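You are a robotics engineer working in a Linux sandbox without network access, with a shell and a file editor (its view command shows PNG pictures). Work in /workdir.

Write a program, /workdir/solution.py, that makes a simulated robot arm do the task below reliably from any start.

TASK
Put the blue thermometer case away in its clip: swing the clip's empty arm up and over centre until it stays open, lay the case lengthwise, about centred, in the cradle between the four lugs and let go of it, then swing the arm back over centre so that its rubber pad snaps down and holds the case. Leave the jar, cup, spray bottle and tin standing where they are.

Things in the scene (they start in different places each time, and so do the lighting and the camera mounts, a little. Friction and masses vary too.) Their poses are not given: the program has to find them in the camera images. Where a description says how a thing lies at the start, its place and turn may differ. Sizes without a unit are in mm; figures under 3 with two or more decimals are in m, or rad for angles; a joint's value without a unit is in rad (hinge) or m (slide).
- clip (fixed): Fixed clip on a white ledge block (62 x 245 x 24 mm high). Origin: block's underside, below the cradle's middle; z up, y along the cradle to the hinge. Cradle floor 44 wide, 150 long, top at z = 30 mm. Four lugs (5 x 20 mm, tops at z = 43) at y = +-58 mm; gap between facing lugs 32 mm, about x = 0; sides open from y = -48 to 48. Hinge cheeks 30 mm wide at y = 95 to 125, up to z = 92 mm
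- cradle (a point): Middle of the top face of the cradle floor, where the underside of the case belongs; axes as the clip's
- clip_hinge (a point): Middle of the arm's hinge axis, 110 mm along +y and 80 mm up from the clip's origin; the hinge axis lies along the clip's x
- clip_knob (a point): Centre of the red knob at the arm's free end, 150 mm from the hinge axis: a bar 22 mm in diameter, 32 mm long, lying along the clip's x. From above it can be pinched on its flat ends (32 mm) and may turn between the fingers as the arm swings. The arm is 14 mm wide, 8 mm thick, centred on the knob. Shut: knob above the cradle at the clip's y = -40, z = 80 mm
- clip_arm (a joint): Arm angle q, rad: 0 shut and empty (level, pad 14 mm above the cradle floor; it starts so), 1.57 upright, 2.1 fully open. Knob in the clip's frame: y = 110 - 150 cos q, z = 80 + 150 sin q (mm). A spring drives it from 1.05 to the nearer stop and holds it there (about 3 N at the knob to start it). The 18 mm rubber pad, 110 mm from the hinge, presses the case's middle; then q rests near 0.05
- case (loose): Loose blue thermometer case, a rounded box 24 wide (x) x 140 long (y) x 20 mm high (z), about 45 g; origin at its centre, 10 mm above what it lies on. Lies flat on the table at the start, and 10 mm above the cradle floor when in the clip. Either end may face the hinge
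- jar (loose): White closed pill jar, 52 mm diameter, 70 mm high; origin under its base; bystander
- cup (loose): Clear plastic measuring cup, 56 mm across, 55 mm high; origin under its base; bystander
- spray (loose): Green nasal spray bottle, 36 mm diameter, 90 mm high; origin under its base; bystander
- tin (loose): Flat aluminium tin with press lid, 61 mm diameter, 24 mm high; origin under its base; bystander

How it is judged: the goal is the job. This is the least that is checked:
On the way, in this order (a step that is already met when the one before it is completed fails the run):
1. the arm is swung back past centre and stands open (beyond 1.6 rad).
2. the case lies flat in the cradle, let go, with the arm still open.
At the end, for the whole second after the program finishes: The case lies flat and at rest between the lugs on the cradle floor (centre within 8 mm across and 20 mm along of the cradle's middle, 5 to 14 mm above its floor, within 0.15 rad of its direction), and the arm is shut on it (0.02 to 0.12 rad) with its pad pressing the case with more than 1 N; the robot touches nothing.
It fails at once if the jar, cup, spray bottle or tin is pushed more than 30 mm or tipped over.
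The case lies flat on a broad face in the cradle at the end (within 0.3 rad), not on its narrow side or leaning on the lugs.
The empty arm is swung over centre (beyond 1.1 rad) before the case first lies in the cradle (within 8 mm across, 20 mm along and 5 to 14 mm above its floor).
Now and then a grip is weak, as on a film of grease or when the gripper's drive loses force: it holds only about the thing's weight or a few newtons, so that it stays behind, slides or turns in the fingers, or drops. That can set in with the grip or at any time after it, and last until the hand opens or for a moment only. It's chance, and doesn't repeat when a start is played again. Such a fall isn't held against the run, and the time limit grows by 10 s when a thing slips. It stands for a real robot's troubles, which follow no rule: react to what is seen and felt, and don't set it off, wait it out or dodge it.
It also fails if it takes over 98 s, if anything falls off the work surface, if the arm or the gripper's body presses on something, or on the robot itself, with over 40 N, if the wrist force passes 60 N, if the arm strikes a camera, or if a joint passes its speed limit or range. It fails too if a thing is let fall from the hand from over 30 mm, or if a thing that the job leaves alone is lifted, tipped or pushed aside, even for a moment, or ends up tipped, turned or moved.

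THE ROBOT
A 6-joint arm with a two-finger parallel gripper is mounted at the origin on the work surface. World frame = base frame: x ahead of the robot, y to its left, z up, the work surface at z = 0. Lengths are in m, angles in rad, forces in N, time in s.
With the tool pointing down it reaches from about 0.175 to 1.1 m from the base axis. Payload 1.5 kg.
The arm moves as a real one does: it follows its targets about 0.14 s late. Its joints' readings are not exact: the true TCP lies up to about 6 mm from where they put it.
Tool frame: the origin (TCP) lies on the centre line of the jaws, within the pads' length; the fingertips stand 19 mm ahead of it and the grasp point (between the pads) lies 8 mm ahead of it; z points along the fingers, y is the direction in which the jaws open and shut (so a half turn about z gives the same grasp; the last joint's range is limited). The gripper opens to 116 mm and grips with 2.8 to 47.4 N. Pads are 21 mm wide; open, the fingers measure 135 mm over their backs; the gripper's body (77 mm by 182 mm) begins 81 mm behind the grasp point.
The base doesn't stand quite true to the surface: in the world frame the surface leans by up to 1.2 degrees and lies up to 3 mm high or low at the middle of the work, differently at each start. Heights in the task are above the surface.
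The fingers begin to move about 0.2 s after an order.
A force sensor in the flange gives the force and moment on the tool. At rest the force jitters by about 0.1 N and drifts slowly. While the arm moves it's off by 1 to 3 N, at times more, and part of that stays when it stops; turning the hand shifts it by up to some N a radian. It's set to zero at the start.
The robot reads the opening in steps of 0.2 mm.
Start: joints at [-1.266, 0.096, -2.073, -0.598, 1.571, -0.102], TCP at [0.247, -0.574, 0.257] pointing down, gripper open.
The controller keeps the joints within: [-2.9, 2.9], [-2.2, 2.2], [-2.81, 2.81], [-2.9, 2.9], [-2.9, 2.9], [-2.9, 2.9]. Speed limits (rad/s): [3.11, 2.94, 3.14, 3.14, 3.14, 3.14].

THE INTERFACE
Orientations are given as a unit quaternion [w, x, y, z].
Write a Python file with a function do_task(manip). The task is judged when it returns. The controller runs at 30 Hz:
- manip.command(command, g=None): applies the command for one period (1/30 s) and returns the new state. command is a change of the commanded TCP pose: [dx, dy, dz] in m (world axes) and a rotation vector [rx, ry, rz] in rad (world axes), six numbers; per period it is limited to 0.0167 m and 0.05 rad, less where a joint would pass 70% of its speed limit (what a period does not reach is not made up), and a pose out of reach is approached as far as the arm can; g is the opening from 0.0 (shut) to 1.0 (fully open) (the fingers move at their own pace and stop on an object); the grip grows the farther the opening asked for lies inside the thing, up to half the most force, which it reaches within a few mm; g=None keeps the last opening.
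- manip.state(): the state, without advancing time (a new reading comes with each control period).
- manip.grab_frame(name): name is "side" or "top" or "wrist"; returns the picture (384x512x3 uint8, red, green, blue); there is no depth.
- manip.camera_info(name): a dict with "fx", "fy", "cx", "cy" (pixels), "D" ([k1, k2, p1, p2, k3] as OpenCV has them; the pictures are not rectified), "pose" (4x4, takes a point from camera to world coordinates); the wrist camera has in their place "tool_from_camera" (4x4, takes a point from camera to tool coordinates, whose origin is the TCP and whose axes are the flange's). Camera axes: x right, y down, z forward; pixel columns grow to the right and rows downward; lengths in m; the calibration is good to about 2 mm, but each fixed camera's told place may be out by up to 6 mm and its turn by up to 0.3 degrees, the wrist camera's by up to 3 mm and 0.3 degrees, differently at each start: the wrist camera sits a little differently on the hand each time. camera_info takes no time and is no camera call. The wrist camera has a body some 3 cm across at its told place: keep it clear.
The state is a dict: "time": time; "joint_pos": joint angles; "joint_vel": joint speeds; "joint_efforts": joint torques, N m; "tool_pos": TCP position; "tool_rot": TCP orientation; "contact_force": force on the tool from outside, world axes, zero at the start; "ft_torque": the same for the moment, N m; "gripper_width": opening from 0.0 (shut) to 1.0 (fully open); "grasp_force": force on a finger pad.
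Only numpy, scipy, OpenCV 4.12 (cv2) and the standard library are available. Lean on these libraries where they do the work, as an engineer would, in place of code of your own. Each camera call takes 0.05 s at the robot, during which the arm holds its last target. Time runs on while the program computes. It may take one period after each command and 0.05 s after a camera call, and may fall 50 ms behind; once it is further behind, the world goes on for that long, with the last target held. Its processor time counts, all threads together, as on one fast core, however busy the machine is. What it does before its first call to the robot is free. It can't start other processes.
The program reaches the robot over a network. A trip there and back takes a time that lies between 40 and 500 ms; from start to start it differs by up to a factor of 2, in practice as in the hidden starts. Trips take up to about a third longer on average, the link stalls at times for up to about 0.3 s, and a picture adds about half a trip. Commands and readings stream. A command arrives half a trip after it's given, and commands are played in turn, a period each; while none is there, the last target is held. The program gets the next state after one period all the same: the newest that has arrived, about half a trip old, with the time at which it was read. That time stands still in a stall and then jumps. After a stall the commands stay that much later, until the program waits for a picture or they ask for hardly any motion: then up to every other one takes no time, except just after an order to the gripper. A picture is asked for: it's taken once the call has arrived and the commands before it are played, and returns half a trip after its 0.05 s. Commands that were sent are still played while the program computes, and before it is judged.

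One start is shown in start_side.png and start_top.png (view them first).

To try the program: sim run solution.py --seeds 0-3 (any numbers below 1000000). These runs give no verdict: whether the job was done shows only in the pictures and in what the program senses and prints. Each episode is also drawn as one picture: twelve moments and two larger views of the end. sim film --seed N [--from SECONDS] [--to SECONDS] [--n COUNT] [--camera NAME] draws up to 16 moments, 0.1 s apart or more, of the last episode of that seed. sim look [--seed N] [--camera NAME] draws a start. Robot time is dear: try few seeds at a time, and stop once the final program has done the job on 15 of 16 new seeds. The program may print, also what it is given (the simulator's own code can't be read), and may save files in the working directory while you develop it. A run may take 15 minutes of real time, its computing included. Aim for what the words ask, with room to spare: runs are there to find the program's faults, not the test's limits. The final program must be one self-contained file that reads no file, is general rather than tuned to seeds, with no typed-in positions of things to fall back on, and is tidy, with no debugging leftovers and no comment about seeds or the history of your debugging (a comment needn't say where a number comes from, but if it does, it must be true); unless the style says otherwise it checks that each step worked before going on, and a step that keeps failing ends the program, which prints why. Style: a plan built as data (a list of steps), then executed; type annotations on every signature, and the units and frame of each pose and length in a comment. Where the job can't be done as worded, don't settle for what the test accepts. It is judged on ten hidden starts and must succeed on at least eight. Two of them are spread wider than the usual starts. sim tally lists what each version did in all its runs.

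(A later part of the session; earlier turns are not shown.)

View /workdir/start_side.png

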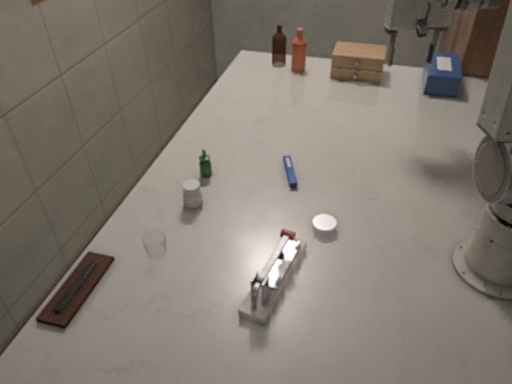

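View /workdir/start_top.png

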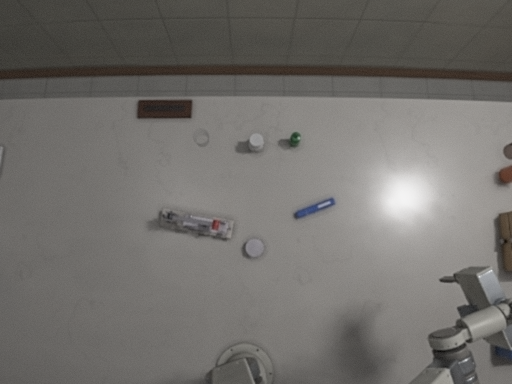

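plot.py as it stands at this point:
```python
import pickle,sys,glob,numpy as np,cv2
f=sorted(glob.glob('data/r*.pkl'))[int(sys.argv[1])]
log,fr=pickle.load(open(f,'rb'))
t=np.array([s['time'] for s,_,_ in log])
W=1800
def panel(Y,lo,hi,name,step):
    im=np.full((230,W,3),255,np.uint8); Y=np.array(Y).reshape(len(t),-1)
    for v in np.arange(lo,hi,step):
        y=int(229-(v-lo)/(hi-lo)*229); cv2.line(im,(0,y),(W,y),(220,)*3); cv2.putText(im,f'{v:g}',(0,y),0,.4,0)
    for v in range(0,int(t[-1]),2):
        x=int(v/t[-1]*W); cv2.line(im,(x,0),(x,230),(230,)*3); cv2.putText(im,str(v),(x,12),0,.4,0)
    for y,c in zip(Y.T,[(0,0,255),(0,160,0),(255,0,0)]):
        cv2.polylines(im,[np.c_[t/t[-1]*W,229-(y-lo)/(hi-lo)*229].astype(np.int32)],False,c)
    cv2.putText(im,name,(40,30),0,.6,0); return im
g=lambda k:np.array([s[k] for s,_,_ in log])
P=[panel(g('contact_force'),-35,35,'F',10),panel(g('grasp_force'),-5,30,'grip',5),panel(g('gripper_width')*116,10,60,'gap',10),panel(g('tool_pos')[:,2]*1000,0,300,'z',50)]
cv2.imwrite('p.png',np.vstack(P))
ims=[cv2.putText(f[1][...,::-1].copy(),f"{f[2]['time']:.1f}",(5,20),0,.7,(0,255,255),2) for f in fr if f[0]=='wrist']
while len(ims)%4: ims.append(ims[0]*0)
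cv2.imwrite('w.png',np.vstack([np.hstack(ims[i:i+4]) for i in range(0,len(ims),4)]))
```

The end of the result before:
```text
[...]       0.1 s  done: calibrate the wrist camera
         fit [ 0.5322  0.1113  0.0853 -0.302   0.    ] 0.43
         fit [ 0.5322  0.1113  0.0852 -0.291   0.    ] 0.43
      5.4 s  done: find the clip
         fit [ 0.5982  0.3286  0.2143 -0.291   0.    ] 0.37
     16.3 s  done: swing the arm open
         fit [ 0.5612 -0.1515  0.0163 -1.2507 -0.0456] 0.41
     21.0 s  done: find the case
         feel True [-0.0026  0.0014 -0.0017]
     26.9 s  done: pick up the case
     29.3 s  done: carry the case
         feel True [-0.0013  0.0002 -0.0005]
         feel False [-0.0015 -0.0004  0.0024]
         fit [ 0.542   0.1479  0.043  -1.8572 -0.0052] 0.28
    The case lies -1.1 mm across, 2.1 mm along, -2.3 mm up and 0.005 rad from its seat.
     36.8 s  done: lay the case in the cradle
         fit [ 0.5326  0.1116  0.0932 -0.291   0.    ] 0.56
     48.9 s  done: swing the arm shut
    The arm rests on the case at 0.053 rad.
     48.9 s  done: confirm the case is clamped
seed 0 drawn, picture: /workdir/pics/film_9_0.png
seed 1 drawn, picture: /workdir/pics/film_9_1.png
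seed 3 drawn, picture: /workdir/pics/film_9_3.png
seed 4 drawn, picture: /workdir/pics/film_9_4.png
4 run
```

```bash
cd /workdir; cat > sw.py <<'E'
import pickle,sys,glob,numpy as np,cv2
from scipy.spatial.transform import Rotation as R
rows=[]
for f in sorted(glob.glob('data/r*.pkl'))[int(sys.argv[1]):]:
    log,fr=pickle.load(open(f,'rb'))
    g=lambda k:np.array([s[k] for s,_,_ in log])
    t=g('time'); m=(abs(g('gripper_width')*116-32)<1.5)&(g('grasp_force')>1)
    idx=np.nonzero(m)[0]; segs=[x for x in np.split(idx,np.nonzero(np.diff(idx)>10)[0]+1) if len(x)>10]
    row=[]
    for sg in segs[:2]:
        sl=np.arange(sg[0]-8,sg[-1]+8); Q=R.from_quat(g('tool_rot')[sl[0]],scalar_first=True)
        F=Q.apply(g('contact_force')[sl]-g('contact_force')[sl[0]],inverse=True)
        jv=g('joint_vel')[sl]
        im=np.full((380,900,3),255,np.uint8)
        for v in range(-40,41,10): cv2.line(im,(0,190-v*4),(900,190-v*4),(200,)*3 if v else (0,0,0))
        x=(t[sl]-t[sl[0]])*160
        for y,c in zip(F.T,[(0,160,0),(0,0,255),(255,0,0)]): cv2.polylines(im,[np.c_[x,190-y*4].astype(np.int32)],False,c,2)
        for y,c in zip(jv.T[:3],[(0,200,200),(200,0,200),(200,200,0)]): cv2.polylines(im,[np.c_[x,190-y*300].astype(np.int32)],False,c,1)
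        cv2.putText(im,f+' green tool x, red lateral, blue down; thin j1 y,j2 m,j3 c',(5,15),0,.5,0)
        row.append(im)
    while len(row)<2: row.append(im*0)
    rows.append(np.hstack(row))
cv2.imwrite('p.png',np.vstack(rows))
E
python3 sw.py -4; cp p.png p1.png; python3 plot.py -4; python3 - <<'E'
import pickle,glob
for f in sorted(glob.glob('/workdir/data/r*.pkl')): print(f,pickle.load(open(f,'rb'))[0][-1][0]['time'])
E
```

View /workdir/p1.png

View /workdir/w.png

```text
/workdir/data/r000.pkl 48.75
/workdir/data/r001.pkl 46.4
/workdir/data/r002.pkl 48.725
/workdir/data/r003.pkl 50.5583
/workdir/data/r004.pkl 52.4667
```

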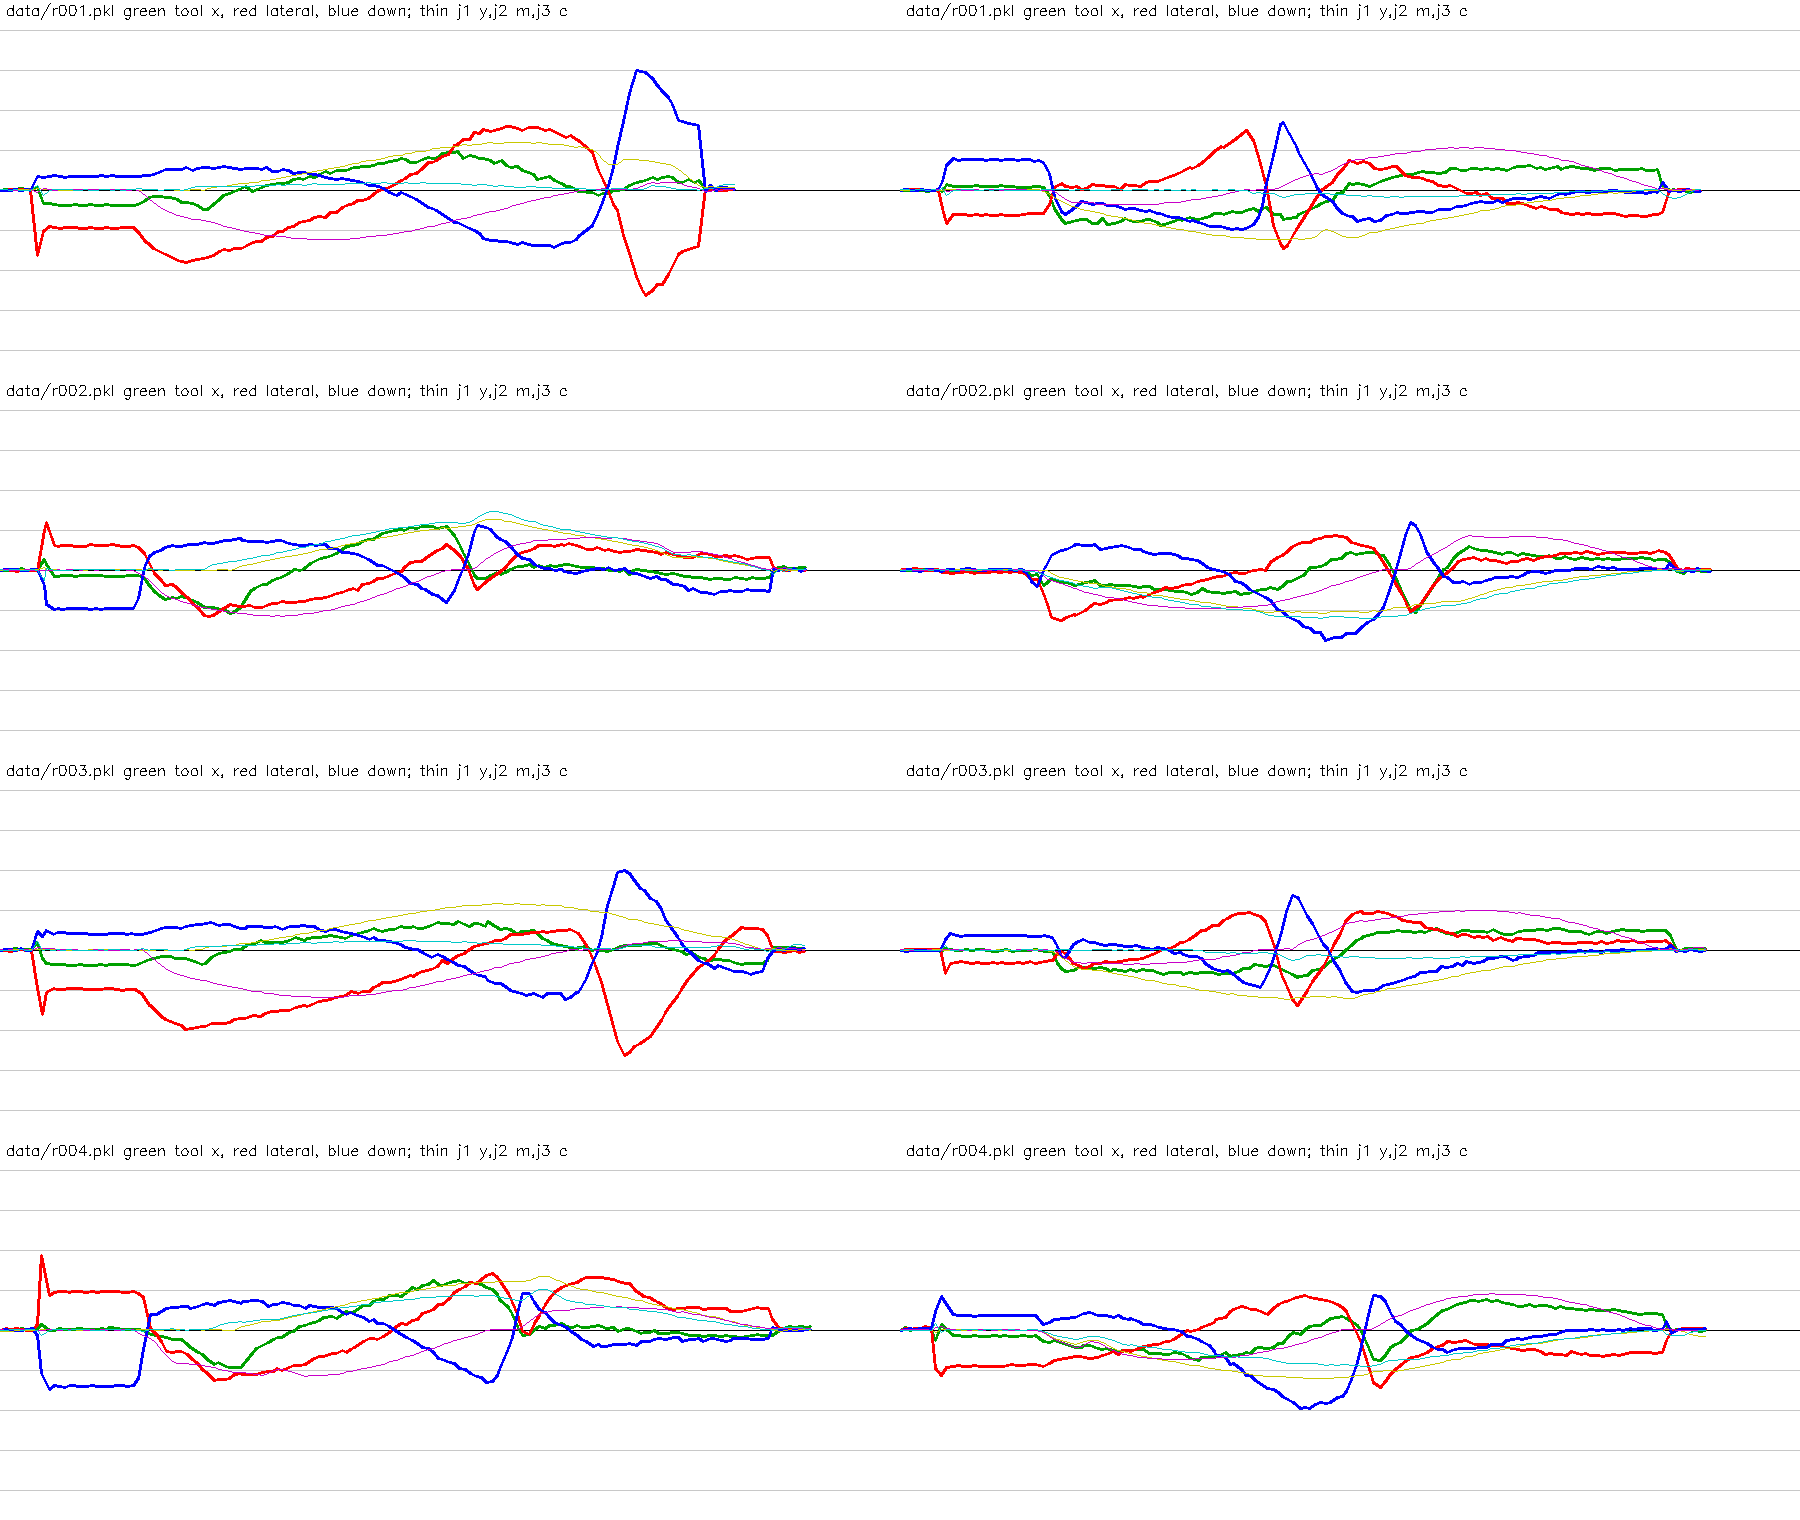

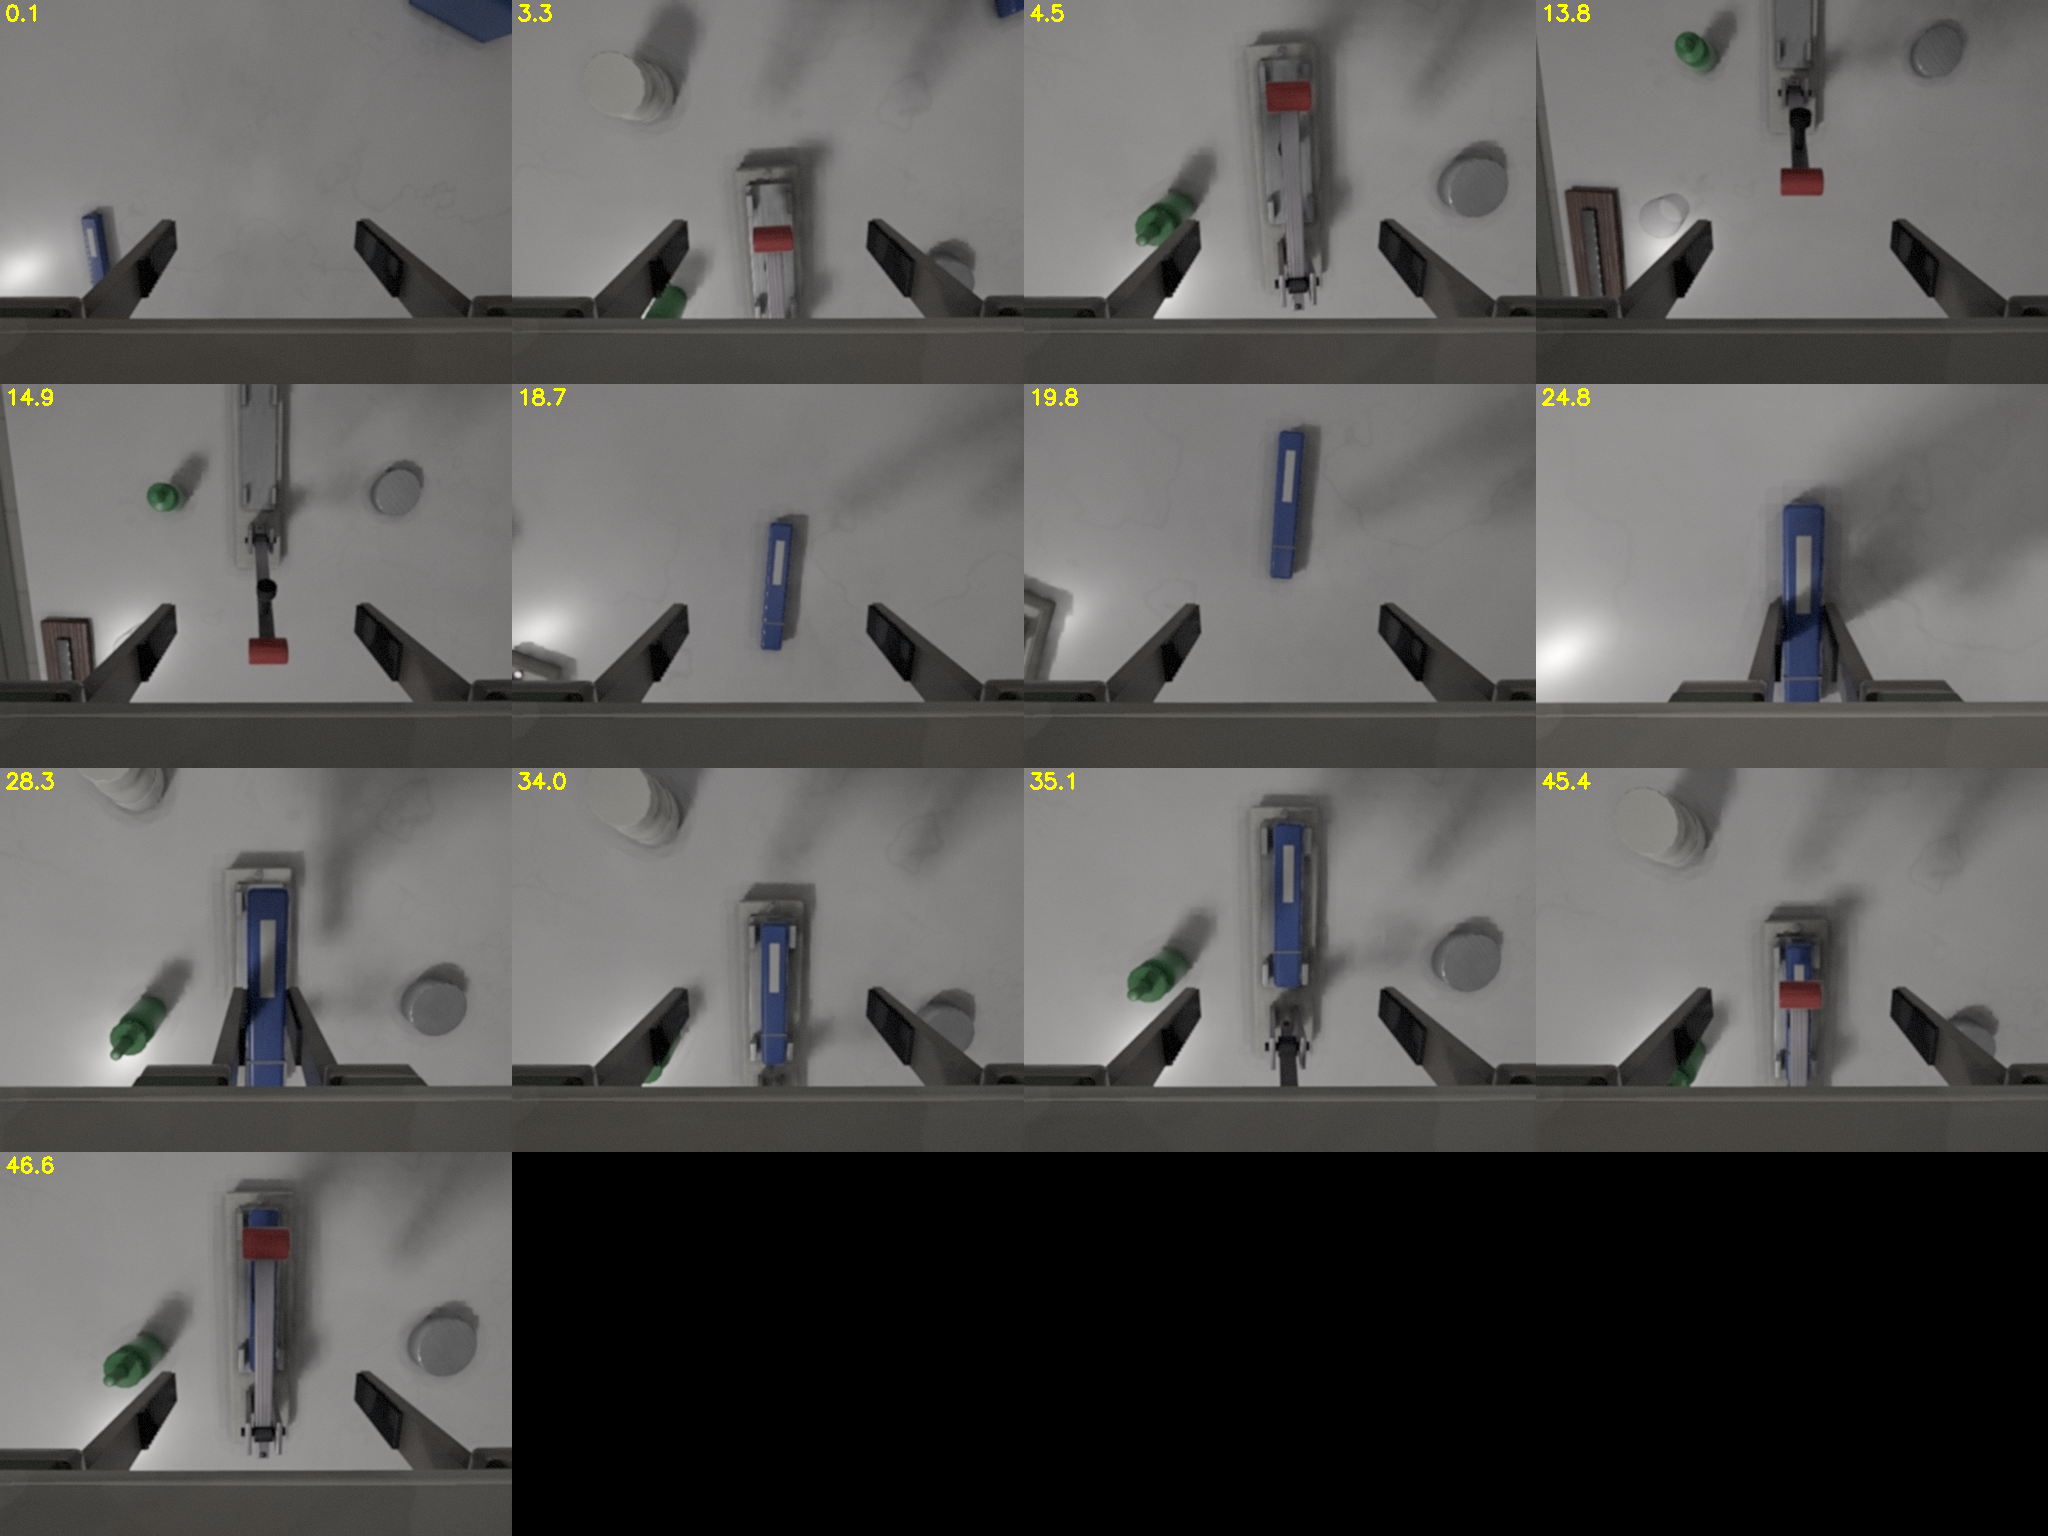

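```bash
cd /workdir; cat > t1.py <<'E'
exec(open('/workdir/dev.py').read())
def swing(job,stop):
    r=job.robot; pinch=job.over_clip(S.knob_centre(0)+[0,0,.005])
    job.travel(S.raised(pinch,.045),.052); r.move(pinch,.1); r.settle(); z=r.force(5)
    for g in np.arange(.0328,.0298,-.0002):
        r.wait(.8 if g>.0327 else .45,g); print(round(g*1e3,2),round(r.gap()*1e3,2),round(r.state['grasp_force'],2),r.force()-z)
S.PLAN[2:]=[S.Step('t',lambda j:swing(j,0))]
E
sim run t1.py --seeds 3; mv data/r005.pkl data/x005.pkl
cat > off4.py <<'E'
import pickle,glob,numpy as np,cv2,solution as S
from scipy.spatial.transform import Rotation as R
np.set_printoptions(precision=4,suppress=True,linewidth=150)
def views(f):
    log,fr=pickle.load(open(f,'rb')); W=[f for f in fr if f[0]=='wrist']
    ci=W[0][3]; M=S.wrist_mount(S.View(W[0][1],ci,ci['tool_from_camera']),.116*W[0][2]['gripper_width']); out=[]
    for _,im,s,_ in W:
        T=np.eye(4);T[:3,:3]=R.from_quat(s['tool_rot'],scalar_first=True).as_matrix();T[:3,3]=s['tool_pos']; v=S.View(im,ci,T@M); v.T=T; out.append(v)
    return out
if __name__=='__main__':
  V=[views(f) for f in sorted(glob.glob('data/r*.pkl'))]
  for v in V:
    e=[S.extents(np.vstack(x.blobs(S.BLUE))) for x in v[7:9]]; print(np.round(e[1]-e[0],1)[::2])
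  cv2.imwrite('z.png',cv2.resize(np.hstack([x.image[100:340,200:330,::-1] for x in V[4][7:9]]),None,fx=4,fy=4))
  for rad in (.002,.004,.006,.008):
    sh=S.rounded_box((.14,.024,.02),rad); o=[]
    for v in V:
      for a in (v[5:7],v[9:11]):
        T=(a[0].T+a[1].T)/2; g=S.make_pose(T[:3,3]-[0,0,.12],np.arctan2(T[1,0],T[0,0]))
        si=[S.Sighting(x,x.outline_near(S.BLUE,S.to_world(g,sh),30)) for x in a]
        p,m=S.fit_pose(si,sh,g,[.03,.03,.02,.3,.1,0]); p2,m2=S.fit_pose(si,sh,g,[.03,.03,.02,.3,0,0]); o.append((p[2],p2[2],p[4],m,m2))
    print(rad);print(np.array(o).T)
E
python3 off4.py
```

View /workdir/z.png

```text
seed 3: ran (16.66 s, 0.12 s of it while the program computed)
  peaks (forces smoothed over 0.04 s; joint_speed as a share of its limit): {'wrist_N': 15.27, 'joint_speed': 0.31}
  printed:
         mount [-0.0009 -0.0003  0.0028]
      0.1 s  done: calibrate the wrist camera
         fit [ 0.6248 -0.0945  0.0815  0.0412  0.    ] 0.35
         fit [ 0.6248 -0.0945  0.0815  0.0572  0.    ] 0.37
      4.5 s  done: find the clip
    32.8 33.0 5.63 [10.9205  3.3113 -2.9823]
    32.6 32.83 6.35 [12.3263  3.3357 -3.0041]
    32.4 32.48 6.16 [12.041   3.3788 -3.1529]
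    32.2 32.31 6.89 [13.4426  3.408  -3.106 ]
    32.0 32.14 6.65 [12.7842  3.5674 -3.0069]
    31.8 31.97 8.42 [14.0617  3.4631 -2.9716]
    31.6 31.97 12.64 [14.3535  3.7221 -3.2288]
    31.4 31.8 17.5 [13.009   3.5547 -3.1252]
    31.2 31.8 22.77 [13.062   3.6465 -3.0565]
    31.0 31.8 23.68 [12.8143  3.6604 -3.3582]
    30.8 31.8 23.68 [13.0091  3.6026 -3.203 ]
    30.6 31.8 23.68 [12.8845  3.7633 -3.3921]
    30.4 31.8 23.68 [13.0232  3.7684 -3.3406]
    30.2 31.8 23.68 [13.0257  3.6316 -3.1795]
    30.0 31.8 23.68 [13.0476  3.7567 -3.2591]
    29.8 31.8 23.68 [13.0192  3.7372 -3.1422]
     15.2 s  done: t
seed 3 drawn, picture: /workdir/pics/film_10_3.png
1 run
[ 0.5  0.6  0.4  0.1 -0.5 -0.5 -0.4 -0.4 -0.2  0.2  0.2  0.3  0.   0.  -0.2 -0.2]
[-0.2  0.7  1.1  0.9  0.5  2.3  2.5  2.4  2.  -0.9 -0.5 -0.3 -0.5 -0.3 -0.2 -0.4]
[-0.2 -1.  -0.9 -0.6 -0.2 -0.6 -0.4 -0.4 -0.2  0.   0.4  0.3  0.2  0.4  0.2  0.1]
[ 1.2  0.7  0.7  0.8  1.   0.6  0.5  0.4 -0.2 -0.9 -0.9 -0.8 -0.8 -1.  -1.1 -0.9]
[ 6.5  0.4  0.5  0.4  0.8  1.5  1.1  1.   0.5  0.5 -0.2 -0.4 -0.7 -0.8 -1.2 -1.1]
0.002
[[ 0.0083  0.0397  0.0043  0.0397  0.0149  0.0412  0.0133  0.0413  0.0114  0.0445]
 [ 0.0075  0.0396  0.0038  0.0384  0.0137  0.041   0.0122  0.0395  0.01    0.0431]
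 [-0.035  -0.0072 -0.0309 -0.0589 -0.052  -0.0101 -0.0506 -0.076  -0.0453 -0.0556]
 [ 0.4557  0.5322  0.4358  0.4879  0.5398  0.4623  0.5519  0.4263  0.4406  0.4479]
 [ 0.4704  0.5361  0.4469  0.554   0.5598  0.4666  0.5803  0.5588  0.4614  0.5113]]
0.004
[[ 0.0098  0.0413  0.0062  0.041   0.0164  0.0429  0.015   0.0424  0.0124  0.0456]
 [ 0.0093  0.0412  0.0059  0.0402  0.0156  0.0428  0.0142  0.0412  0.0117  0.0448]
 [-0.0298 -0.0034 -0.0374 -0.0454 -0.0462 -0.005  -0.05   -0.061  -0.0276 -0.04  ]
 [ 0.245   0.3199  0.2696  0.3027  0.4131  0.2823  0.4342  0.2168  0.2325  0.2811]
 [ 0.268   0.3202  0.3041  0.3915  0.442   0.2864  0.4806  0.4101  0.2617  0.3485]]
0.006
[[ 0.0112  0.0427  0.008   0.0423  0.0177  0.0445  0.0165  0.0435  0.0136  0.0467]
 [ 0.011   0.0427  0.0078  0.0419  0.0173  0.0445  0.0161  0.0429  0.0134  0.0464]
 [-0.0194  0.0032 -0.0355 -0.0339 -0.0357  0.002  -0.0439 -0.0464 -0.0103 -0.0279]
 [ 0.1582  0.2396  0.2378  0.2713  0.388   0.2467  0.4049  0.2348  0.1824  0.2902]
 [ 0.1789  0.2414  0.2883  0.3573  0.4276  0.2461  0.4631  0.3754  0.1909  0.3593]]
0.008
[[ 0.0127  0.0442  0.0098  0.0435  0.0191  0.0459  0.018   0.0446  0.015   0.048 ]
 [ 0.0127  0.0442  0.0098  0.0433  0.019   0.046   0.018   0.0445  0.015   0.0479]
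 [-0.0076  0.0107 -0.0296 -0.0238 -0.0233  0.01   -0.0332 -0.0353  0.0041 -0.0175]
 [ 0.3248  0.3744  0.3498  0.4485  0.4674  0.4235  0.489   0.469   0.3501  0.4891]
 [ 0.3266  0.3756  0.3845  0.4868  0.4761  0.4204  0.521   0.5224  0.3484  0.5179]]
```

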